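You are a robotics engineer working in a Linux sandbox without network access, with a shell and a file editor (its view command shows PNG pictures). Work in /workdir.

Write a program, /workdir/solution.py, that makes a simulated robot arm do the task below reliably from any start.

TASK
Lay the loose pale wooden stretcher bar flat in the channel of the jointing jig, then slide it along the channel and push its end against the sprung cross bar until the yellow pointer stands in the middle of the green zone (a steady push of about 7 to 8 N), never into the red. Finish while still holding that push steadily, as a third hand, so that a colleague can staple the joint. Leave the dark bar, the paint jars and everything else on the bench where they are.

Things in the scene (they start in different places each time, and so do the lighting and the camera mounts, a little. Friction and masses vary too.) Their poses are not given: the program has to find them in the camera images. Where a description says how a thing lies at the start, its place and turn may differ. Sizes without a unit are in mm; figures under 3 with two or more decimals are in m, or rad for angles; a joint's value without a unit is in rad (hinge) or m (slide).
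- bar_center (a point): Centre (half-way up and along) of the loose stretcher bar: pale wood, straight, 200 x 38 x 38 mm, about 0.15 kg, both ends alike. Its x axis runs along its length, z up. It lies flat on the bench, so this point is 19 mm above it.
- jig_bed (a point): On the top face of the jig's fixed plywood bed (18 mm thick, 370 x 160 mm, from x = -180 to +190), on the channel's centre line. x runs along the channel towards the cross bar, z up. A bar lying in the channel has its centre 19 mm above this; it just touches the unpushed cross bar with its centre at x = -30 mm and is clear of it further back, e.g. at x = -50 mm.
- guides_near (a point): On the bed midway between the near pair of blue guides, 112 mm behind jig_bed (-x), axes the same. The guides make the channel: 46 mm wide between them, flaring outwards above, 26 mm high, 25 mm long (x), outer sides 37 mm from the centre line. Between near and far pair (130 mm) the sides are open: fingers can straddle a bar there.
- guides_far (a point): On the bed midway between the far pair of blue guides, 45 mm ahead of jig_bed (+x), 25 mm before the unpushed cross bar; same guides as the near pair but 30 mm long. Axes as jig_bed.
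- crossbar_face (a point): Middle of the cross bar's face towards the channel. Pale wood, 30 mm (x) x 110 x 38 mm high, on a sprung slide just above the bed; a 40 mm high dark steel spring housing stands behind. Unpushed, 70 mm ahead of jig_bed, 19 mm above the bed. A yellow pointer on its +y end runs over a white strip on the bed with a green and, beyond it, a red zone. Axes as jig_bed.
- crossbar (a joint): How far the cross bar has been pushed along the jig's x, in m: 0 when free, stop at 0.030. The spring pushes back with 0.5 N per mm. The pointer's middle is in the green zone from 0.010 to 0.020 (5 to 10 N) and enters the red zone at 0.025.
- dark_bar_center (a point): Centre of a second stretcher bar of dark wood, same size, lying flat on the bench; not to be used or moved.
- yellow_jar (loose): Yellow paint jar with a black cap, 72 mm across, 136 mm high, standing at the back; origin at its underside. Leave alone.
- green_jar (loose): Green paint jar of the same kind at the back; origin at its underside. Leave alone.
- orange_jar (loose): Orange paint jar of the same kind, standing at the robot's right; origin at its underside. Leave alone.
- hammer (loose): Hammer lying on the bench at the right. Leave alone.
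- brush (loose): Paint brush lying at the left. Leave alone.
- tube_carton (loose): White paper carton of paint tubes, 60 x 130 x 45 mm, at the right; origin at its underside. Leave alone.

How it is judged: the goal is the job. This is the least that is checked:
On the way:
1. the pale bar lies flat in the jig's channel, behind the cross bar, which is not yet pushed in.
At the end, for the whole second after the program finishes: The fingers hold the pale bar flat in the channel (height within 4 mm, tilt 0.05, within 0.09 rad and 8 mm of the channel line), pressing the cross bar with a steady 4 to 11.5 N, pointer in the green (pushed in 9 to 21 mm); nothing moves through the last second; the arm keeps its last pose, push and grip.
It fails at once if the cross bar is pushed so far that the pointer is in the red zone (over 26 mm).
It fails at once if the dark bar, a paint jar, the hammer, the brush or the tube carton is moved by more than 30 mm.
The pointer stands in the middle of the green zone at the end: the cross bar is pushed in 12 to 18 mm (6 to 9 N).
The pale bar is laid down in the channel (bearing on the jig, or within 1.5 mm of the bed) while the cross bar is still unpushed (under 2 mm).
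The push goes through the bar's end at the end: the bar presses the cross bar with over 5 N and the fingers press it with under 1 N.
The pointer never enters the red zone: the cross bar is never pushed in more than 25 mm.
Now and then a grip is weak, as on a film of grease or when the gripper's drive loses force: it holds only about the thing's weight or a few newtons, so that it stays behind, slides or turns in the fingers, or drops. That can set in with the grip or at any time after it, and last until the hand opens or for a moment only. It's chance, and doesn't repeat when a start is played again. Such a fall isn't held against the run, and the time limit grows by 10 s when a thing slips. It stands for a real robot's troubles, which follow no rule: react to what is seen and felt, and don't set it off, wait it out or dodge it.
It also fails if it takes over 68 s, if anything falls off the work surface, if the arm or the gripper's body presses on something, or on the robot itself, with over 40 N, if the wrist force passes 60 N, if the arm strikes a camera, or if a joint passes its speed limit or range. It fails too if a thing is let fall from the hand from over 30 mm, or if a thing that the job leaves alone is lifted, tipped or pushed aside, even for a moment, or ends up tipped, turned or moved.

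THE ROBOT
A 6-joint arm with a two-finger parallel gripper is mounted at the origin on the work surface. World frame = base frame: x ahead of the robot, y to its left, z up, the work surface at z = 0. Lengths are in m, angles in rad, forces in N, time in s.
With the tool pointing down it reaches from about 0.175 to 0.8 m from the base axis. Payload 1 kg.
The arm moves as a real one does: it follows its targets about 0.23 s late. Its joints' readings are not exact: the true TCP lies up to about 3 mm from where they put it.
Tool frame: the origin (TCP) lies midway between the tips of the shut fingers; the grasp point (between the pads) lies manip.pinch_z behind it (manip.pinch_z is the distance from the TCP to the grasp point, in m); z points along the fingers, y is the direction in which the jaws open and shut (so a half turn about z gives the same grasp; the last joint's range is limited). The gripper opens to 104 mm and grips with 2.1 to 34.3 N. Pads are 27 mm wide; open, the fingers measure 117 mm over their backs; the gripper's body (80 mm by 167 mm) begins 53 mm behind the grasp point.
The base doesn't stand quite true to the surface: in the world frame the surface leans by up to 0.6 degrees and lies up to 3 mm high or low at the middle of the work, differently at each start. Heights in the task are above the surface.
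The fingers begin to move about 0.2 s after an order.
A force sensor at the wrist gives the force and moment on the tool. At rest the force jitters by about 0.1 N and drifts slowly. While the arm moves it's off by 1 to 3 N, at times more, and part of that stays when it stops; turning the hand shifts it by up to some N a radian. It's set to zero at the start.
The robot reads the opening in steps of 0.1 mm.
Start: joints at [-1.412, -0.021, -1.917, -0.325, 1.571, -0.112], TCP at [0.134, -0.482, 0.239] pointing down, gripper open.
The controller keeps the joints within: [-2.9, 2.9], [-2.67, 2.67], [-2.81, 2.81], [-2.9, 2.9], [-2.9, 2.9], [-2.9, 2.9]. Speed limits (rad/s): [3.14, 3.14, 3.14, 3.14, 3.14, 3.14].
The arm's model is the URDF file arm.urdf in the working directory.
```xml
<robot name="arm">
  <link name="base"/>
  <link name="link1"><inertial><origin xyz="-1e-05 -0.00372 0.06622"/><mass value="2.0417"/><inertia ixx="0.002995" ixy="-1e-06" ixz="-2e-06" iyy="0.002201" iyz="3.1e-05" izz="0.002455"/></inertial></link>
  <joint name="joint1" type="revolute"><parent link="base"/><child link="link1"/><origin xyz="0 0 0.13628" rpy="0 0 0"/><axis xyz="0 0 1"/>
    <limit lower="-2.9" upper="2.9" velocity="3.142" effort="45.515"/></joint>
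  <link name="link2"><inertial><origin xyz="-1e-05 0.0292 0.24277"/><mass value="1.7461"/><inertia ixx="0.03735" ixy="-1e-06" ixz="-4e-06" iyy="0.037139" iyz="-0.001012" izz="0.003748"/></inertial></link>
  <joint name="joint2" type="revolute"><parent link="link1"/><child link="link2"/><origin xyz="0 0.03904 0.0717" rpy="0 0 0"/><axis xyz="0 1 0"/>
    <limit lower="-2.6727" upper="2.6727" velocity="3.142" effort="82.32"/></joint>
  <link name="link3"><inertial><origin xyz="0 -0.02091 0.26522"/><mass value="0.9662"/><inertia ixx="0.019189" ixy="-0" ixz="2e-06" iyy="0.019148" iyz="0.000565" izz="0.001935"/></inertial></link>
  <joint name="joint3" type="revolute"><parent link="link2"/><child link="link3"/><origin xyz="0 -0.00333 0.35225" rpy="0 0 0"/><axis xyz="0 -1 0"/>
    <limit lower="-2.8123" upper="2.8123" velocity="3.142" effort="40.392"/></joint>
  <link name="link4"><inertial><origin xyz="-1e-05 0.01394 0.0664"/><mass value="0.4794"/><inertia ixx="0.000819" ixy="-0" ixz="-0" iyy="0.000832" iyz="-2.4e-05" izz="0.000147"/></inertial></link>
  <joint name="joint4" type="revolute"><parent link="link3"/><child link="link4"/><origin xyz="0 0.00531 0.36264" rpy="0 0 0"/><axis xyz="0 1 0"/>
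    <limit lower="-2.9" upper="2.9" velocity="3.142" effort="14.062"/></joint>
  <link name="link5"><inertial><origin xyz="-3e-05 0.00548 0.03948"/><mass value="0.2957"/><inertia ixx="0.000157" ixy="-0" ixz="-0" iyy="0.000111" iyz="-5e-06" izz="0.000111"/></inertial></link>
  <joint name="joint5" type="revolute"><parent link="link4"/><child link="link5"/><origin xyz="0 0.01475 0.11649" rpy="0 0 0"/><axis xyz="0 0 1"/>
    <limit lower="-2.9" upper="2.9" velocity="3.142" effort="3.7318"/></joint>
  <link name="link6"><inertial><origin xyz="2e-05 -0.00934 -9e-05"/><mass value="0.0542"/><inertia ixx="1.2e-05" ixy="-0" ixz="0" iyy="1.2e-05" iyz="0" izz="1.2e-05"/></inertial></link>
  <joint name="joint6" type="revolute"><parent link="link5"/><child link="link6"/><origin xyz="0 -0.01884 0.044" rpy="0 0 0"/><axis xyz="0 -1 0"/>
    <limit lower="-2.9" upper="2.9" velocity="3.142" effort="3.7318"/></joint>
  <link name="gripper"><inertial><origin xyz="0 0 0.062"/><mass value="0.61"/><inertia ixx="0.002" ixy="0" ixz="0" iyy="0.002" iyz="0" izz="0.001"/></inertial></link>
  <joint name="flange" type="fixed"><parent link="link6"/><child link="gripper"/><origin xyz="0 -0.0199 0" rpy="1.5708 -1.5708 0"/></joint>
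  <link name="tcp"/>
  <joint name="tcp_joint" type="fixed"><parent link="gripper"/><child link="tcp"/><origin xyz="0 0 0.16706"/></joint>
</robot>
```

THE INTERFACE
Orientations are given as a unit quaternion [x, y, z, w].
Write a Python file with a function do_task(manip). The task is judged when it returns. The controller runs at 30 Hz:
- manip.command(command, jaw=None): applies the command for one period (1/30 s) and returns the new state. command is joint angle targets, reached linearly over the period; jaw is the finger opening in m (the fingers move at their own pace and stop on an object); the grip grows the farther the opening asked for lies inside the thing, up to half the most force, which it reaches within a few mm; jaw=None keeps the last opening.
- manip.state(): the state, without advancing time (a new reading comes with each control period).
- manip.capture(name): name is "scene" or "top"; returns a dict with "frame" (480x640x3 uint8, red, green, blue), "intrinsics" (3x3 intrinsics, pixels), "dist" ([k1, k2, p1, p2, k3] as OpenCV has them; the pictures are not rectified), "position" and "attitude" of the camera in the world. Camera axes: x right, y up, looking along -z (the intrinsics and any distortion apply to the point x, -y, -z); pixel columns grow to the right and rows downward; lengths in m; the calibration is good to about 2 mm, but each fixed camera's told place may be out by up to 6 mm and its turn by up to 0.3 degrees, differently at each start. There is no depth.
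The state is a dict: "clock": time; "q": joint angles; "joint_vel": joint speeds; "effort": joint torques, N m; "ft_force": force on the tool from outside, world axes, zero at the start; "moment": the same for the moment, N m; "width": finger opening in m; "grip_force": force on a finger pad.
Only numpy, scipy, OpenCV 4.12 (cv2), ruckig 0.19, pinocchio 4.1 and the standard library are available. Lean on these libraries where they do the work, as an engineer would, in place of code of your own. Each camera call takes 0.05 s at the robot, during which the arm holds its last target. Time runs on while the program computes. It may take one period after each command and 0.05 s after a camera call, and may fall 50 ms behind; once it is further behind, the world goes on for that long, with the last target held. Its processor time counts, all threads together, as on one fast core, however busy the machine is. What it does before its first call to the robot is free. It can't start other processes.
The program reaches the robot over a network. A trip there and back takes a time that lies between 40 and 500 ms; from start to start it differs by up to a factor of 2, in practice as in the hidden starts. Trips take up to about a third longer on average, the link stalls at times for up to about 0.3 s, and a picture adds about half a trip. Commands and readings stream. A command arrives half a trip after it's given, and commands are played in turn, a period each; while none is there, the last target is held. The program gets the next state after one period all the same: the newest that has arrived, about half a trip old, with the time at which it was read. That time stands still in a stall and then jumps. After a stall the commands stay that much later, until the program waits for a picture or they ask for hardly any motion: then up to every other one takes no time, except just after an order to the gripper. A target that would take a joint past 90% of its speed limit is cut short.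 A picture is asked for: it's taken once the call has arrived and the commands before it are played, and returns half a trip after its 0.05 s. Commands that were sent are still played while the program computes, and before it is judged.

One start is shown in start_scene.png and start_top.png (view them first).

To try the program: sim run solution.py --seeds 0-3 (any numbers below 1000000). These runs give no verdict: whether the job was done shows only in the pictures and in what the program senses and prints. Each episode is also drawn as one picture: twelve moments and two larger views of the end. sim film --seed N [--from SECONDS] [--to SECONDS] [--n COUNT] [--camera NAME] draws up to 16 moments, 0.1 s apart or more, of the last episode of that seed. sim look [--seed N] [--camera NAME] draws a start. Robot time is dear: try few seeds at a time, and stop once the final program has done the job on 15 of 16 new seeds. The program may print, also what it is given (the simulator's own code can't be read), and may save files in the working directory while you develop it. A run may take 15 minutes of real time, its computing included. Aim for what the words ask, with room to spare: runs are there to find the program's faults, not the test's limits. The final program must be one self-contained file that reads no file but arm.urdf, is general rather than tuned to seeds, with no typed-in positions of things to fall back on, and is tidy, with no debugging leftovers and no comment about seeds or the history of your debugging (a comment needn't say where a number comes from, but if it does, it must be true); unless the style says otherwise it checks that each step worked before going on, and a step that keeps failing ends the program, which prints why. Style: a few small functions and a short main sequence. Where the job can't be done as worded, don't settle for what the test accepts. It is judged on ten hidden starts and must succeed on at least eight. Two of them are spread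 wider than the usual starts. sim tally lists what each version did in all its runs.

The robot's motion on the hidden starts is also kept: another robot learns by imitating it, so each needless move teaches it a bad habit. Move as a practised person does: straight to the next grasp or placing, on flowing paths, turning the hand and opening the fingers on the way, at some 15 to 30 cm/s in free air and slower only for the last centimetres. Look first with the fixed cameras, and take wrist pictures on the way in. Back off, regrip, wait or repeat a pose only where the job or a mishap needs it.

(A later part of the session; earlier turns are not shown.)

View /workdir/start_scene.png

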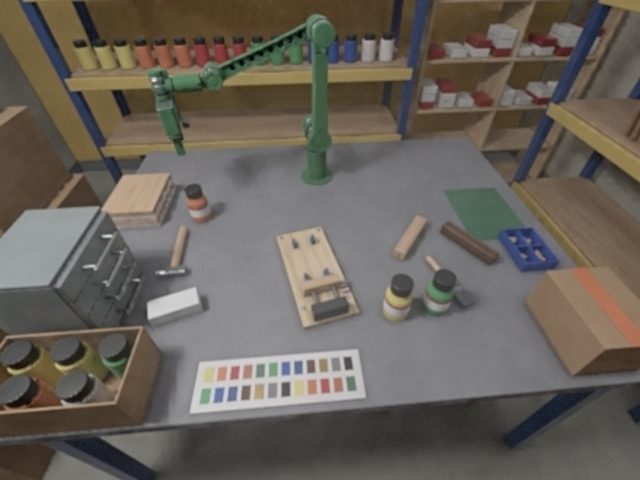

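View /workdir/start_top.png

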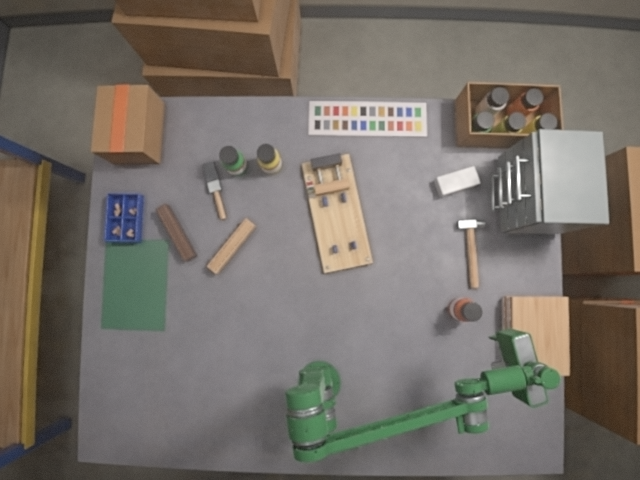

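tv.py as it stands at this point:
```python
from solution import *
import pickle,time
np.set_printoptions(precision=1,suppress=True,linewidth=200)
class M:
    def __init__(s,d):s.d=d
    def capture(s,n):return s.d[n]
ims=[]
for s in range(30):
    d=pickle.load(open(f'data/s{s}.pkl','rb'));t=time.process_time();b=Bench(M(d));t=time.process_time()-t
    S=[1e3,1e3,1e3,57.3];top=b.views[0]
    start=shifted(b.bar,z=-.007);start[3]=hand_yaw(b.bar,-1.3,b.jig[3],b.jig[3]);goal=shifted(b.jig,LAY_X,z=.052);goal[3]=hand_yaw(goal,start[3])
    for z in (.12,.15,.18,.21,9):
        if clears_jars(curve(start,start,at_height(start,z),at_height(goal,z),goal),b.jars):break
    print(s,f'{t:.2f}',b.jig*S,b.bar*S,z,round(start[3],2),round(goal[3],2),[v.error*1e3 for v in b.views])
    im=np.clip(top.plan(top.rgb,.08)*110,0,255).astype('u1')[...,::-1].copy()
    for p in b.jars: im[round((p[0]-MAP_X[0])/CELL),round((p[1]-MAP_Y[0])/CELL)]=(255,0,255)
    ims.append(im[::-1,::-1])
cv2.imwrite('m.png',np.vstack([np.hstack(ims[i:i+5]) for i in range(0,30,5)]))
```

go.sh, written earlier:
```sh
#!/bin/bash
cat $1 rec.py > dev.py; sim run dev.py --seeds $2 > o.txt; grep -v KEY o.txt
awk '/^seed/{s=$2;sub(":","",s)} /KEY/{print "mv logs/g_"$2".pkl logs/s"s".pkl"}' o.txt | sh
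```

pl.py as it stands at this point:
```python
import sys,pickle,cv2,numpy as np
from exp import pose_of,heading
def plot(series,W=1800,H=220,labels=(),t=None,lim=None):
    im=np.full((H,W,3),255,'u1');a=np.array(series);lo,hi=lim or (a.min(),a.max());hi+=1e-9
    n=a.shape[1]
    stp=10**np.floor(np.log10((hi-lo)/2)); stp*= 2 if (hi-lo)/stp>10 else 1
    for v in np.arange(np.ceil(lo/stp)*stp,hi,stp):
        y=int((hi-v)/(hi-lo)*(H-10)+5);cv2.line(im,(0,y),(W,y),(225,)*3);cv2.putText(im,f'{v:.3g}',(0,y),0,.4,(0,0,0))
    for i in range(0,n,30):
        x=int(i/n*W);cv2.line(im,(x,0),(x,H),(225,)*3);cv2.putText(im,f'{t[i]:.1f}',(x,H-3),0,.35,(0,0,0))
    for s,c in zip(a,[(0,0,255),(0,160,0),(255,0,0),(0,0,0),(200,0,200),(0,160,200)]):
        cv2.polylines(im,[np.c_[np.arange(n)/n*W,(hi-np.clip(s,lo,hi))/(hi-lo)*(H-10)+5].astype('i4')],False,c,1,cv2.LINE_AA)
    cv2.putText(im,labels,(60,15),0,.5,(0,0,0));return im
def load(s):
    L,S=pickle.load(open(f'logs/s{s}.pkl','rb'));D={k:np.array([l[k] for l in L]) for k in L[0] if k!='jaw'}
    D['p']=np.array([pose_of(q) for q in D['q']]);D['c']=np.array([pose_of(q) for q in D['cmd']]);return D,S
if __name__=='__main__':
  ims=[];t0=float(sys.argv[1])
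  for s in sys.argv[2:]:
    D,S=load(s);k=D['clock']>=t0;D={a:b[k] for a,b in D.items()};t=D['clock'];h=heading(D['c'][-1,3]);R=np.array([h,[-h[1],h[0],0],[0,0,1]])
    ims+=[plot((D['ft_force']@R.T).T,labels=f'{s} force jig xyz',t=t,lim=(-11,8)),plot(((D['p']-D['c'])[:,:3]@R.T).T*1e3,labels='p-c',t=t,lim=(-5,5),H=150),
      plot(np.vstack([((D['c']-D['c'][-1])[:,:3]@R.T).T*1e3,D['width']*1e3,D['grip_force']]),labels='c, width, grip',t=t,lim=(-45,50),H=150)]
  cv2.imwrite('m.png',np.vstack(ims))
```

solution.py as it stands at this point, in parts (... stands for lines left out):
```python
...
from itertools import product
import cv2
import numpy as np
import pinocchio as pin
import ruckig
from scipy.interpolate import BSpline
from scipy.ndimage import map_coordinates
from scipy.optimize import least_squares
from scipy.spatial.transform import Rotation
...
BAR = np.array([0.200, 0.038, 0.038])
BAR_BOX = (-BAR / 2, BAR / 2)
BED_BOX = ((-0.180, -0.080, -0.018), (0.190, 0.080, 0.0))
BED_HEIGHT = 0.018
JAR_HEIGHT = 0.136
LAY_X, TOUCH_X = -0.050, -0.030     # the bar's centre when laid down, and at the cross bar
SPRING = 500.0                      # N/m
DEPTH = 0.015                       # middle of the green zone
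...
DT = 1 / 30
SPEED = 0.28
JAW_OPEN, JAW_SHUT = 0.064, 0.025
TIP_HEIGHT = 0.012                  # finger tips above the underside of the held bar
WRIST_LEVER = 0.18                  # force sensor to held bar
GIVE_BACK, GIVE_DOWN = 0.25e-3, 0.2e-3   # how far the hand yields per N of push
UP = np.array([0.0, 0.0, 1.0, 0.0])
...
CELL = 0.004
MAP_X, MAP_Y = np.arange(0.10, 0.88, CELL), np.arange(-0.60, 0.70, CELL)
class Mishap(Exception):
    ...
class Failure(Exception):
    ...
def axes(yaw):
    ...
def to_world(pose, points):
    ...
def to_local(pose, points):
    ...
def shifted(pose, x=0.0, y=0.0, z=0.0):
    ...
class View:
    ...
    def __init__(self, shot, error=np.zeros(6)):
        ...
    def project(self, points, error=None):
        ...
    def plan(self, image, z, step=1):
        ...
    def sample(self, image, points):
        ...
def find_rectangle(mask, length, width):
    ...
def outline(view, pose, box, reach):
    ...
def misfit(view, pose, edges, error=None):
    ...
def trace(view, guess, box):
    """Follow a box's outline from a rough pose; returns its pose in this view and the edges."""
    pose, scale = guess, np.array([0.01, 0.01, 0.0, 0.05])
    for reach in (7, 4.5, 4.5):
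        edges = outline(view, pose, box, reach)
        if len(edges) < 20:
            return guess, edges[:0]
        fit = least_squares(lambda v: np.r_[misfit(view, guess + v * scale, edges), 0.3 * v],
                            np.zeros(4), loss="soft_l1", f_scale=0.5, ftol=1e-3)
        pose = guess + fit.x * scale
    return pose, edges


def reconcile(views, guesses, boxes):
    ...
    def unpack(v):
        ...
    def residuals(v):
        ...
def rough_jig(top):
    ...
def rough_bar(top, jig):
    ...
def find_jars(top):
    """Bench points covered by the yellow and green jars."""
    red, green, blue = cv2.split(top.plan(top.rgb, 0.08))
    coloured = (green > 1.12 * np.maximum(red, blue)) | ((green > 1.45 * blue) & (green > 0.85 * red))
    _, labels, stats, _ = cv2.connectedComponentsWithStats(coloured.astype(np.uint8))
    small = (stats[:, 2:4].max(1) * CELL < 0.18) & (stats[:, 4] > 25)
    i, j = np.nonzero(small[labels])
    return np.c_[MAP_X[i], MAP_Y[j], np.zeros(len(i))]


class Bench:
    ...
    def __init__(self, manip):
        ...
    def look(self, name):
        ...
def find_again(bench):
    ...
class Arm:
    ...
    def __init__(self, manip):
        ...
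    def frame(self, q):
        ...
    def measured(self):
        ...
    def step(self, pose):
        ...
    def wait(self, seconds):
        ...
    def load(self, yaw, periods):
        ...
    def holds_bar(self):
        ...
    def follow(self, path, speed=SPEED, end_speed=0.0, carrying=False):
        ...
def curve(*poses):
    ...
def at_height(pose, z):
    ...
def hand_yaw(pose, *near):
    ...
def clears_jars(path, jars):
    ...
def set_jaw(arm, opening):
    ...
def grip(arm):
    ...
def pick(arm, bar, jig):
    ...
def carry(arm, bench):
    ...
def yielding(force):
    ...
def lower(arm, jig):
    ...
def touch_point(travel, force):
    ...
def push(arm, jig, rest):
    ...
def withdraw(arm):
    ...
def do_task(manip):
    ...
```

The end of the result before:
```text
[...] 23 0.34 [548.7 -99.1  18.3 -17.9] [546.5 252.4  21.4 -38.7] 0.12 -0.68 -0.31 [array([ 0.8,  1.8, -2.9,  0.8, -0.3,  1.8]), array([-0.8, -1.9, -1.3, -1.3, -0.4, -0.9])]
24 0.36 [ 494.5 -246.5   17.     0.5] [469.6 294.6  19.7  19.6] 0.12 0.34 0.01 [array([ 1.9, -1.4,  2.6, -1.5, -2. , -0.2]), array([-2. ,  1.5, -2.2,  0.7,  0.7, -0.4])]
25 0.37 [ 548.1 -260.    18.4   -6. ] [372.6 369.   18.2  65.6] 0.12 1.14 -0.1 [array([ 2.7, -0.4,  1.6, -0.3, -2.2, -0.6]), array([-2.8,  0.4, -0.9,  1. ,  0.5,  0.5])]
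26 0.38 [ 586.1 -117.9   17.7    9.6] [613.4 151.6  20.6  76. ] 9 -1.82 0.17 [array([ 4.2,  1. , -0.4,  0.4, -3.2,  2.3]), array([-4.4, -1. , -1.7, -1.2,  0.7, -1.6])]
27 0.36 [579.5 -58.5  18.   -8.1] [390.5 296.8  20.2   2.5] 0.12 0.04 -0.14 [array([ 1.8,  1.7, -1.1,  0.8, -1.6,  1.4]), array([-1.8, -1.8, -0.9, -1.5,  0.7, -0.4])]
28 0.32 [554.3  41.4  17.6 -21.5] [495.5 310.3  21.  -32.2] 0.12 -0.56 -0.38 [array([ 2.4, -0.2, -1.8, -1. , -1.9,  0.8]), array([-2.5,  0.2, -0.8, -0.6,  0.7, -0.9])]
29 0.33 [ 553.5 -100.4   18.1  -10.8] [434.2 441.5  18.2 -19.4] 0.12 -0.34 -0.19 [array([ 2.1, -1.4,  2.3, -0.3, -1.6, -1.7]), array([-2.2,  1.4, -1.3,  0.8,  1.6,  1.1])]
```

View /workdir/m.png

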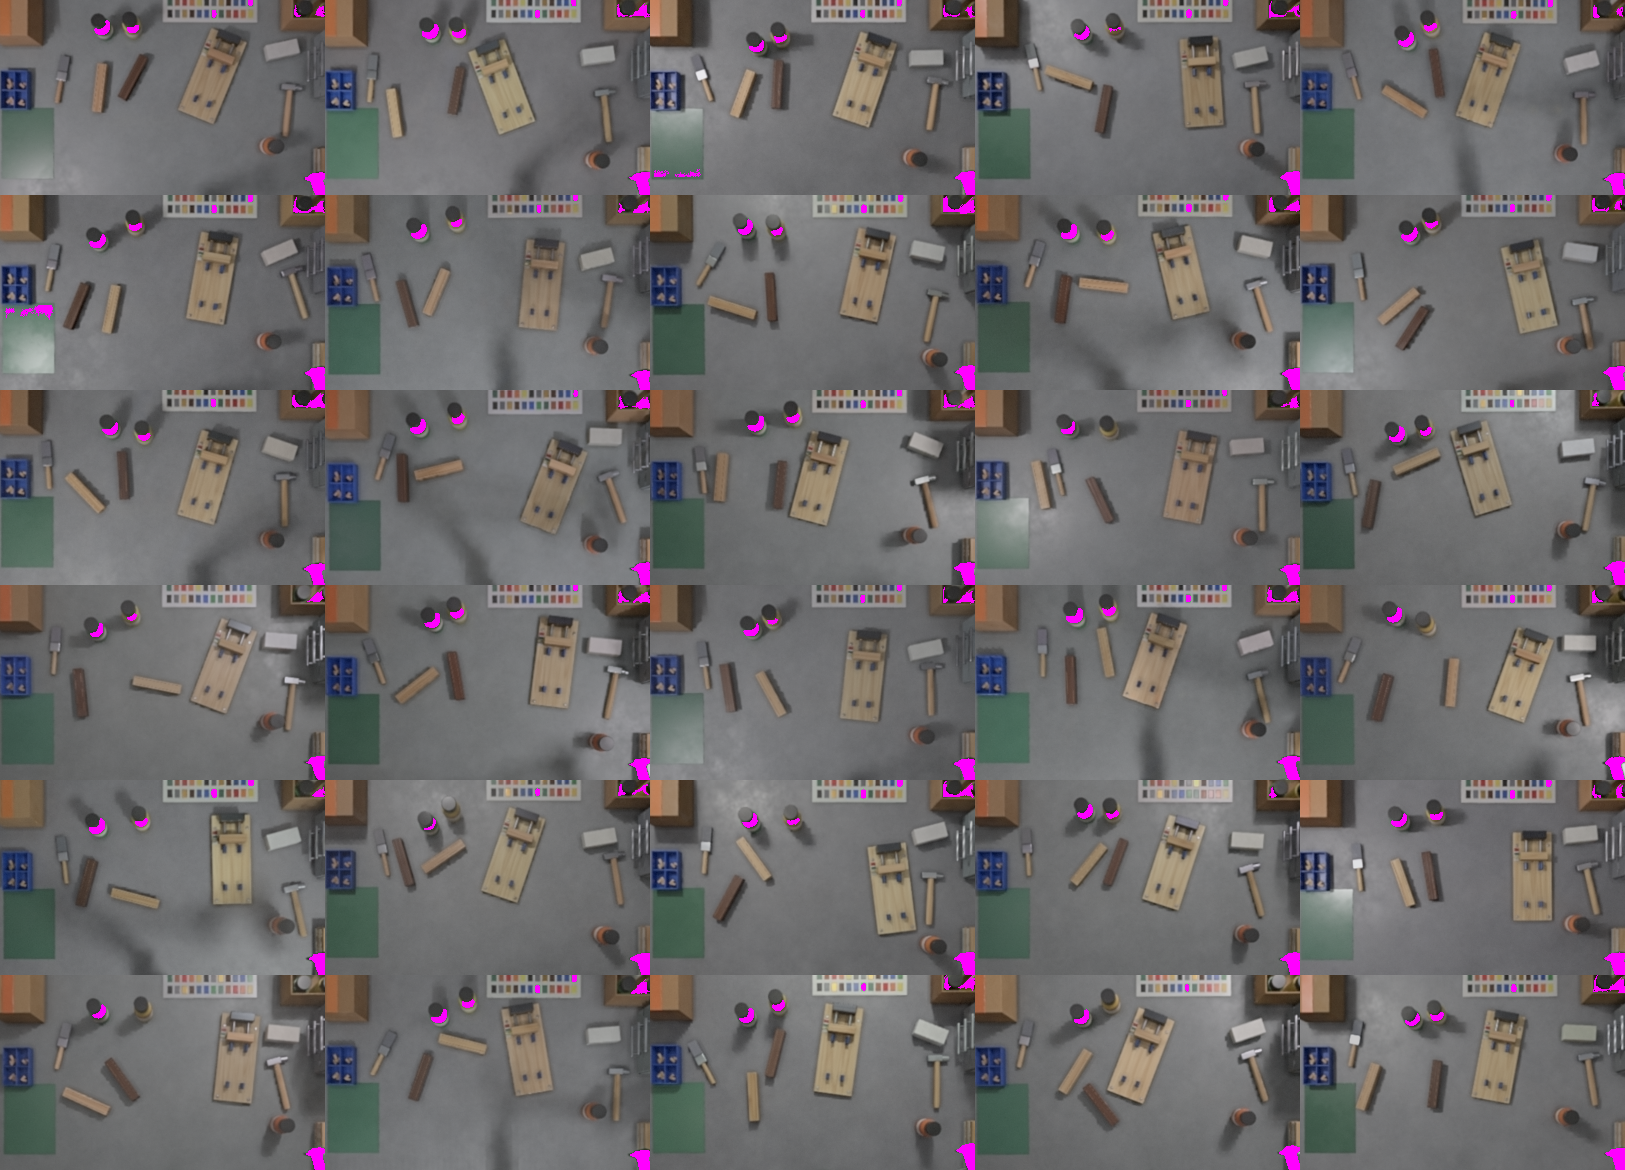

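```bash
cd /workdir; python3 - <<'E'
s=open('solution.py').read()
s=s.replace("((green > 1.45 * blue) & (green > 0.85 * red))","((green > 1.33 * blue) & (green > 0.78 * red))")
s=s.replace("""np.zeros(4), loss="soft_l1", f_scale=0.5, ftol=1e-3)
        pose = guess + fit.x * scale
    return pose, edges""","""np.zeros(4), loss="soft_l1", f_scale=0.5, ftol=1e-3)
        pose = guess + fit.x * scale
    return pose, edges[abs(fit.fun[:-4] - np.median(fit.fun)) < 0.7]""")
open('solution.py','w').write(s)
E
OMP_NUM_THREADS=1 OPENBLAS_NUM_THREADS=1 python3 tv.py | cut -c1-90; cp m.png z.png; ./go.sh solution.py 0-3; python3 pl.py 0 0 1 2 3
```

View /workdir/z.png

View /workdir/m.png

```text
0 0.36 [ 581.3 -157.2   18.4  -22.2] [532.8 309.8  22.   -6.7] 0.12 -0.12 -0.39 [array([-1
1 0.34 [537.  -12.5  16.7  20.4] [429.9 435.5  20.1   7.7] 0.12 0.13 0.36 [array([ 4. , -3
2 0.33 [ 565.  -168.7   16.4  -18.7] [510.2 335.6  19.3 -20.2] 0.12 -0.35 -0.33 [array([-2
3 0.32 [ 553.5 -221.4   17.6    3.8] [575.1 333.   20.2  70.9] 0.12 -1.9 0.07 [array([ 0.9
4 0.33 [565.  -55.6  18.2 -19.3] [477.9 290.5  21.6  58.1] 0.12 1.01 -0.34 [array([ 1.7,  
5 0.34 [ 551.3 -160.4   15.9   -9.7] [423.8 260.6  20.6 -11.5] 0.12 -0.2 -0.17 [array([ 1.
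6 0.34 [ 521.1 -176.5   17.6   -5.6] [496.  265.8  20.3 -22.3] 0.12 -0.39 -0.1 [array([ 1.
7 0.33 [ 562.6 -180.1   17.5  -12.5] [429.7 383.7  21.1  72.2] 0.12 1.26 -0.22 [array([ 0.
8 0.32 [ 573.  -134.7   18.    13. ] [524.5 190.8  19.7  83.2] 0.12 -1.69 0.23 [array([ 2.
9 0.33 [ 513.9 -233.3   18.4   12.9] [436.5 312.2  22.1 -49.4] 0.12 -0.86 0.23 [array([-0.
10 0.35 [ 531.9 -138.7   17.6  -16.1] [470.4 370.1  21.6  43.4] 0.12 0.76 -0.28 [array([ 2
11 0.32 [ 496.  -225.7   17.1  -21.5] [567.6 252.8  19.6 -76.2] 0.12 -1.33 -0.37 [array([ 
12 0.33 [528.1  23.6  17.9 -15.1] [536.2 432.2  19.4  -4.2] 0.12 -0.07 -0.26 [array([ 0.4,
13 0.32 [ 532.4 -170.7   17.8  -10.9] [502.5 449.5  20.3  11.8] 0.12 0.21 -0.19 [array([-1
14 0.32 [566.6 -28.8  17.5  16.5] [598.4 240.   20.7 -66.5] 0.12 -1.16 0.29 [array([ 2. , 
15 0.30 [ 559.2 -203.7   17.   -20.9] [482.8  73.1  19.9  79.1] 0.12 -1.76 -0.36 [array([ 
16 0.31 [ 574.4 -226.8   18.    -7.1] [484.6 344.8  19.3 -52. ] 0.12 -0.91 -0.12 [array([ 
17 0.34 [ 515.7 -165.1   17.1   -6. ] [444.3 221.6  20.5  28.7] 0.12 0.5 -0.1 [array([ 3.9
18 0.33 [582.6 -20.1  18.8 -19.5] [621.7 183.   19.8  10.3] 9 0.18 -0.34 [array([ 1.7,  0.
19 0.33 [ 521.5 -190.3   18.   -20. ] [491.9  96.   19.9  -4.8] 0.12 -0.08 -0.35 [array([-
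20 0.32 [ 564.6 -239.4   19.6    0.9] [408.4 163.3  18.8  75.2] 0.12 -1.83 0.02 [array([ 1
21 0.33 [580.1 -57.6  18.7 -18.9] [578.5 231.5  21.8 -55.6] 0.12 -0.97 -0.33 [array([ 0.3,
22 0.34 [ 439.8 -284.7   18.8    6.8] [568.1 292.7  21.   35.7] 9 0.62 0.12 [array([ 2.5, 
23 0.33 [548.9 -99.   18.4 -17.9] [546.6 252.3  21.5 -38.8] 9 -0.68 -0.31 [array([ 1. ,  1
24 0.31 [ 494.3 -246.6   16.8    0.5] [469.2 294.8  19.6  19.7] 9 0.34 0.01 [array([ 1.8, 
25 0.32 [ 547.9 -260.1   18.2   -5.9] [372.4 369.1  18.2  65.6] 0.12 1.14 -0.1 [array([ 2.
26 0.33 [ 585.9 -117.9   17.7    9.7] [613.1 151.1  20.7  76. ] 9 -1.82 0.17 [array([ 4.2,
27 0.33 [579.6 -58.6  18.5  -8.1] [390.5 296.4  20.5   2.5] 9 0.04 -0.14 [array([ 2. ,  1.
28 0.33 [555.2  41.   18.7 -21.6] [495.  310.1  21.3 -32.2] 0.12 -0.56 -0.38 [array([ 2.6,
29 0.32 [ 553.6 -100.4   17.9  -10.8] [434.1 441.3  18.5 -19.2] 0.12 -0.34 -0.19 [array([ 
seed 0: ran (15.98 s, 0.42 s of it while the program computed)
  peaks (forces smoothed over 0.04 s; joint_speed as a share of its limit): {'wrist_N': 11.42, 'joint_speed': 0.26}
  printed:
    [ 0.58129117 -0.15718893  0.01835989 -0.38721266] [ 0.53278256  0.30979504  0.02196941 -0.11605645]
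    rest [-5.00000000e+01 -7.49929234e-15  1.30486639e+01]
    knee -28.91051398468415 depth 14.744441614196376
seed 1: ran (16.07 s, 0.45 s of it while the program computed)
  peaks (forces smoothed over 0.04 s; joint_speed as a share of its limit): {'wrist_N': 11.31, 'joint_speed': 0.32}
  printed:
    [ 0.53699858 -0.01249634  0.0167358   0.35634458] [0.42991188 0.43545942 0.02012299 0.13391996]
    rest [-50.           0.05214442  14.98530366]
    knee -29.81980046287275 depth 14.320442747534416
seed 2: ran (16.5 s, 0.43 s of it while the program computed)
  peaks (forces smoothed over 0.04 s; joint_speed as a share of its limit): {'wrist_N': 12.99, 'joint_speed': 0.27}
  printed:
    [ 0.56501044 -0.16871002  0.01637849 -0.32579067] [ 0.51019958  0.33563135  0.01934512 -0.35324458]
    rest [-5.00000000e+01 -2.59175640e-15  1.14428398e+01]
    knee -27.449989574059266 depth 14.778105008862834
seed 3: ran (24.91 s, 0.58 s of it while the program computed)
  peaks (forces smoothed over 0.04 s; joint_speed as a share of its limit): {'wrist_N': 9.08, 'joint_speed': 0.41}
  printed:
    [ 0.55348211 -0.22135739  0.01756255  0.06665693] [0.57506367 0.33301991 0.02023794 1.23669602]
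    the bar slipped out of the fingers: looking for it again
    rest [-5.00000000e+01 -4.98020231e-15  1.13240574e+01]
    knee -26.314745049766547 depth 14.196805151647613
seed 0 drawn, picture: /workdir/pics/film_37_0.png
seed 1 drawn, picture: /workdir/pics/film_37_1.png
seed 2 drawn, picture: /workdir/pics/film_37_2.png
seed 3 drawn, picture: /workdir/pics/film_37_3.png
4 run
```

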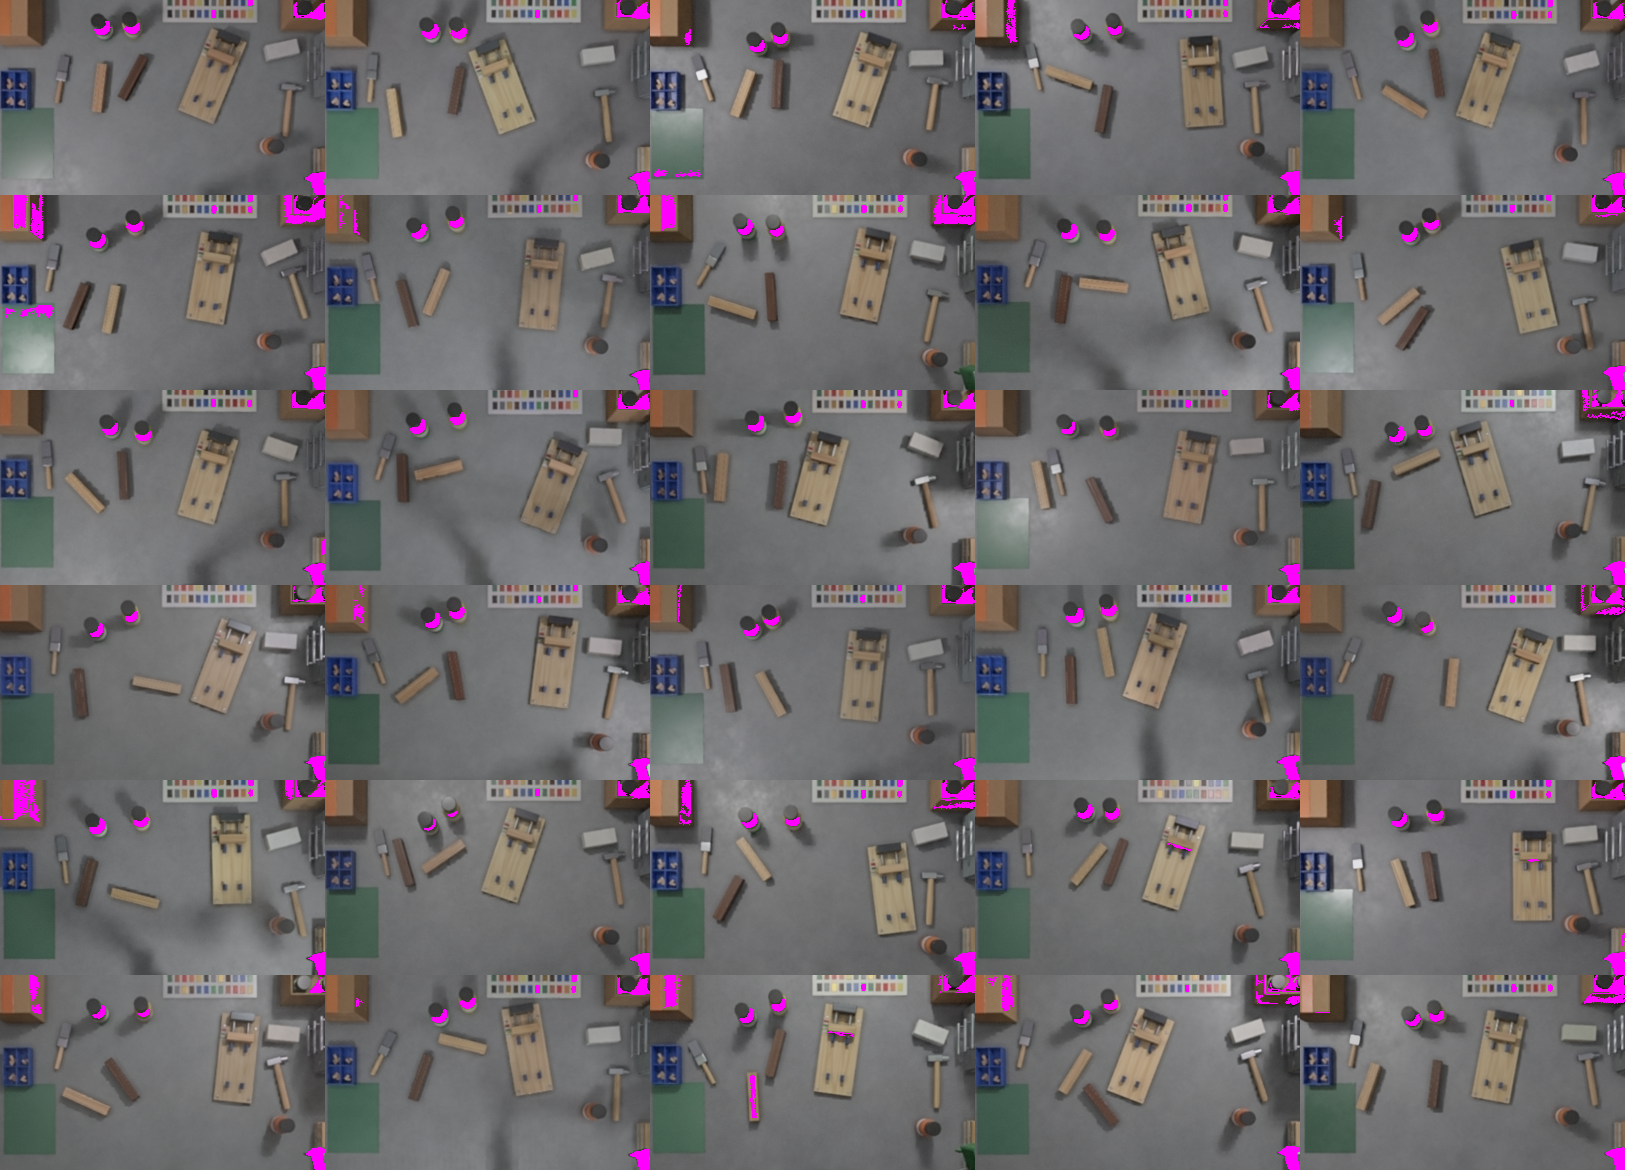

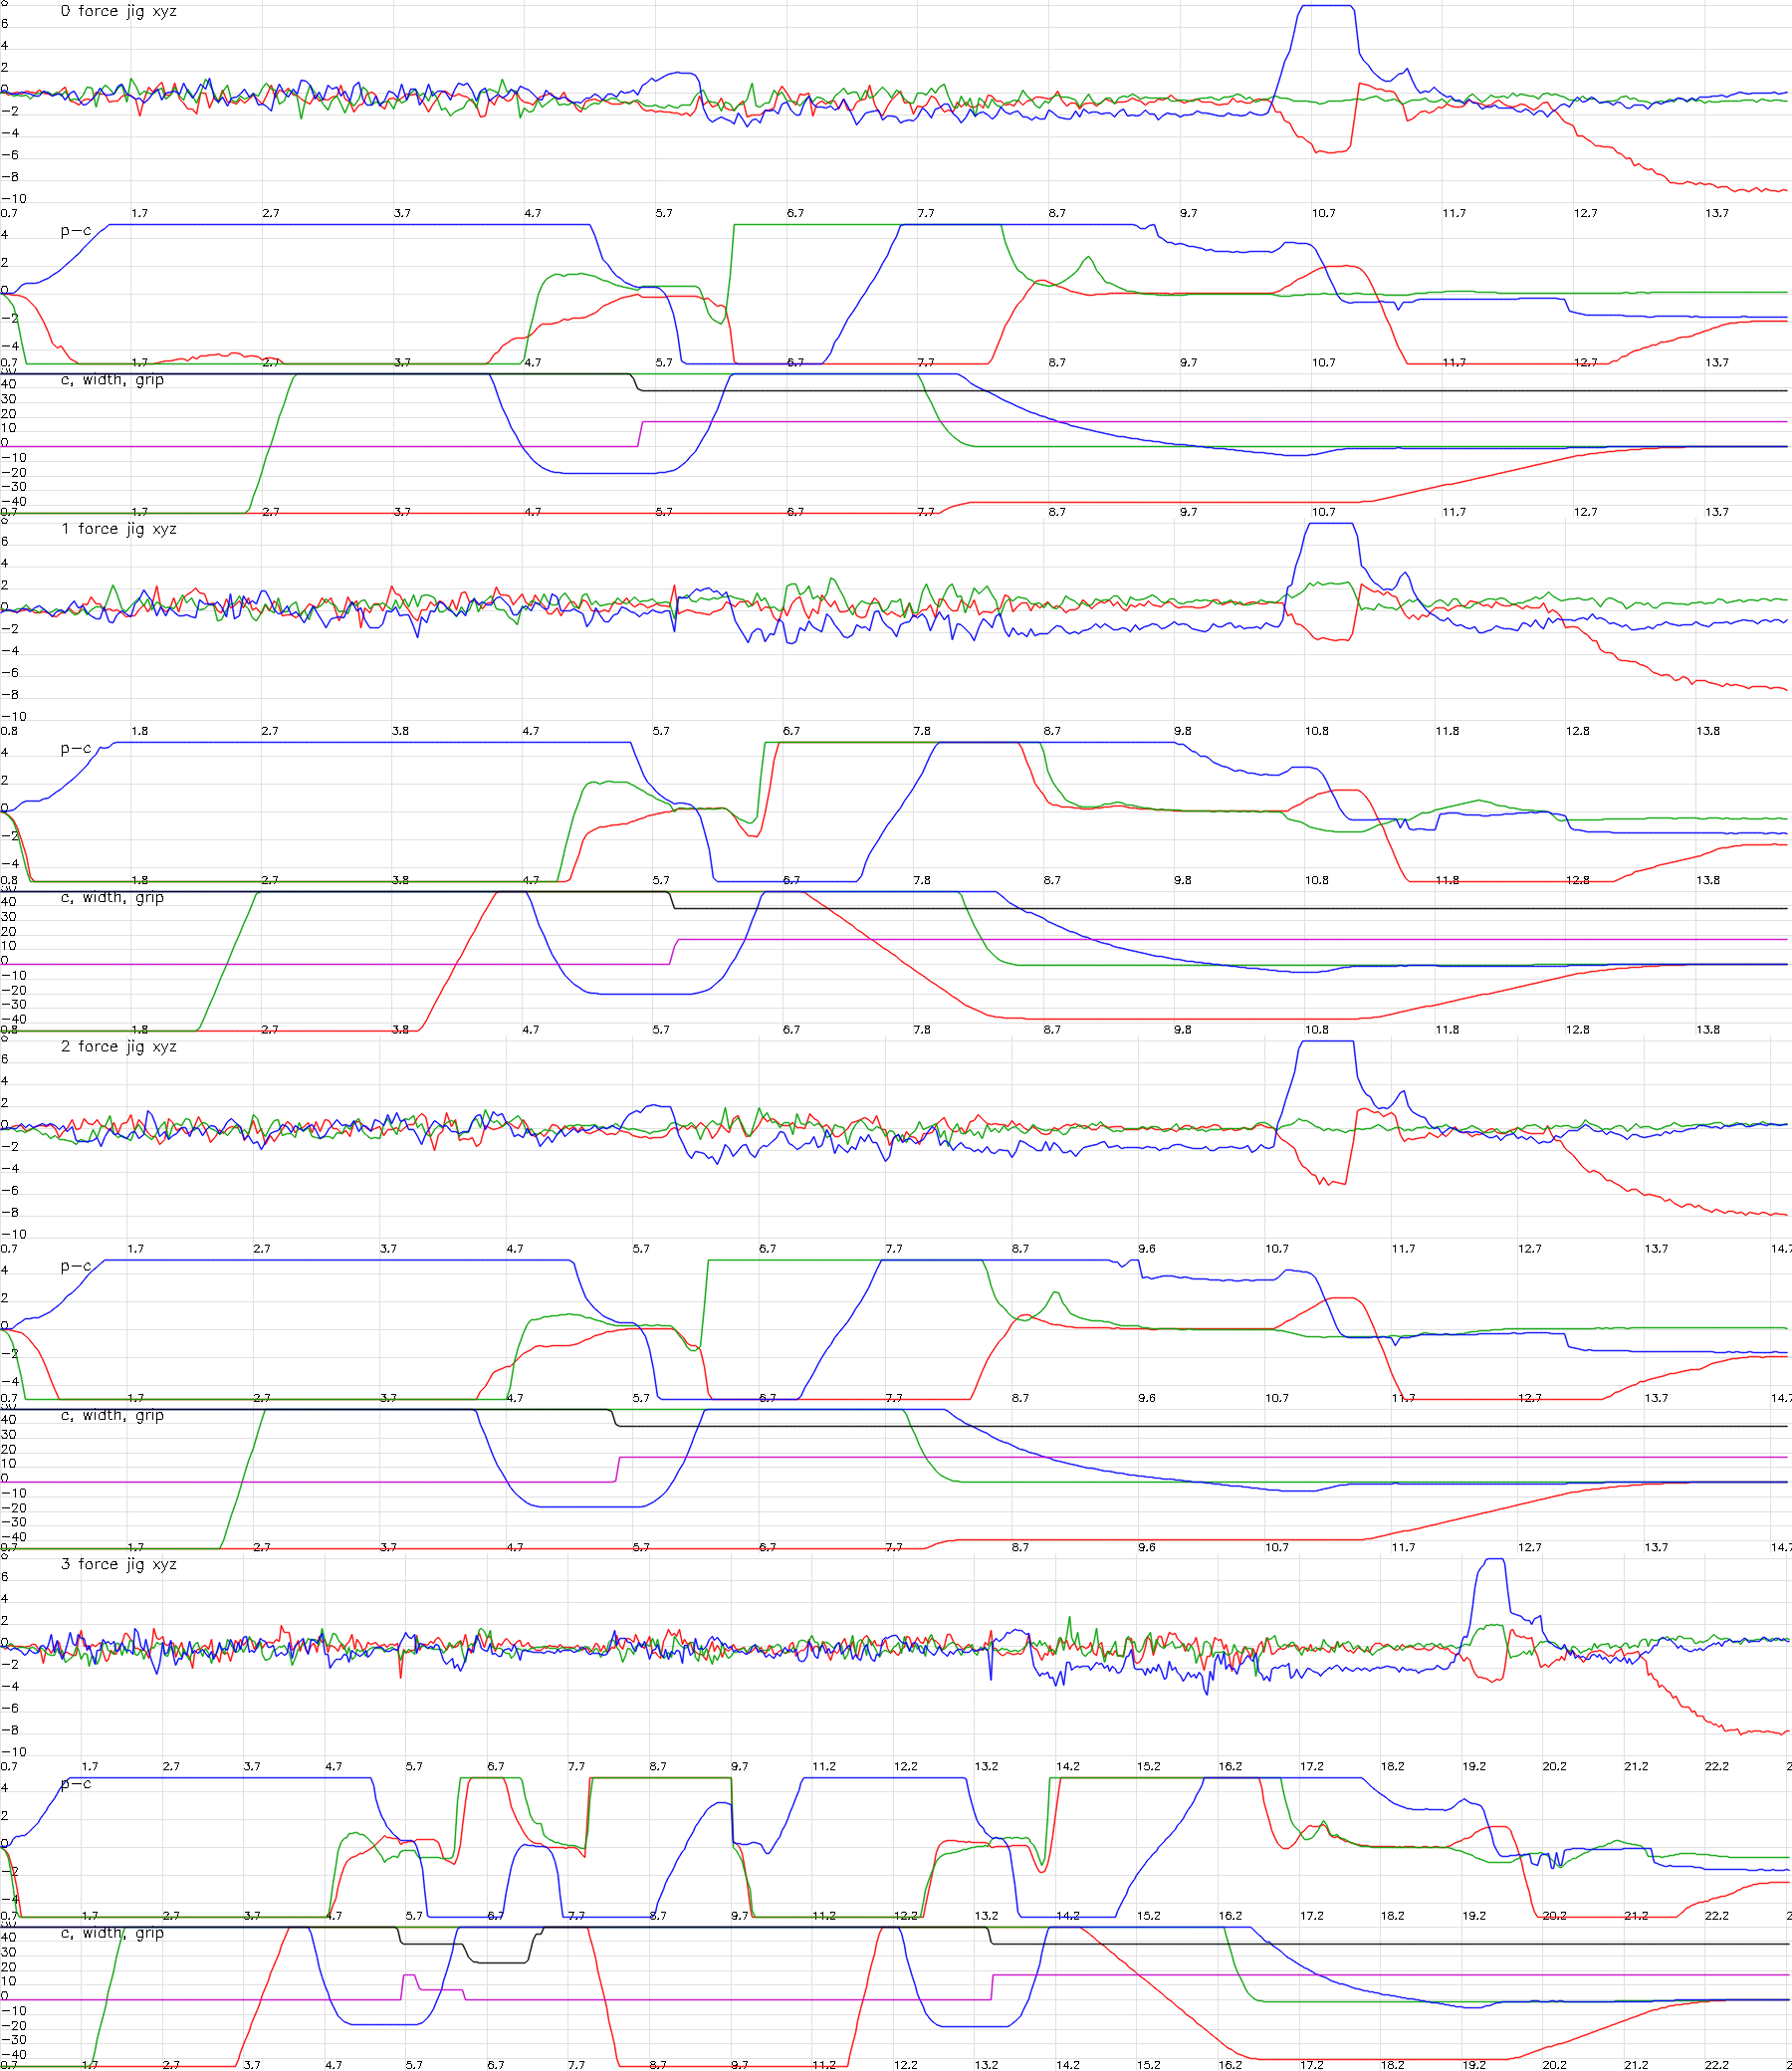

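```bash
cd /workdir; cat > cb.py <<'E'
import sys,pickle
from solution import *
class M:
    def __init__(s,d):s.d=d
    def capture(s,n):return s.d[n]
def patch(v,jig,z,x0=.05,x1=.15,w=.085):
    x,y=np.meshgrid(np.arange(x0,x1,.0005),np.arange(-w,w,.001),indexing='ij')
    return v.sample(v.rgb,to_world(jig,np.dstack([x,y,x*0+z])))
if __name__=='__main__':
  rows=[]
  for s in sys.argv[1:]:
    L,S=pickle.load(open(f'logs/s{s}.pkl','rb'))
    b=Bench(M({'top':S[0],'scene':S[1]}));r=[];o=[]
    for k,n in enumerate(('top','scene')):
        l=[x for x in S if x['name']==n][-1]
        v=View(l,b.views[k].error)
        A,B=patch(b.views[k],b.jig,.039),patch(v,b.jig,.039)
        r+=[A,B]
        gA,gB=[np.gradient(np.log(cv2.GaussianBlur(P,(0,0),1)+.05),axis=0)[:,35:135].copy() for P in (A,B)]
        for lo,hi in ((24,116),(80,116),(24,60)):
            sc=cv2.matchTemplate(gB[lo-8:hi+60],gA[lo:hi],cv2.TM_CCOEFF_NORMED).ravel()
            o.append(f'{(sc.argmax()-8)*.5:5.1f}({sc.max():.2f})')
    print(s,*o)
    rows.append(cv2.resize(np.clip(np.hstack(r)*130,0,255).astype('u1')[::-1,:,::-1],None,fx=2,fy=1))
  cv2.imwrite('z.png',np.vstack(rows))
E
python3 cb.py 0 1 2 3
```

View /workdir/z.png

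```text
0  15.0(0.73)  14.5(0.89)  16.0(0.60)  14.0(0.80)  14.0(0.91)  11.0(0.26)
1  14.5(0.82)  14.0(0.97)  24.5(0.30)  13.5(0.83)  14.0(0.95)  13.0(0.40)
2  14.5(0.66)  14.5(0.89)  30.0(0.64)  14.5(0.92)  14.5(0.97)  13.5(0.70)
3  13.5(0.74)  13.5(0.96)  13.0(0.55)  13.5(0.92)  13.5(0.95)  12.0(0.83)
```

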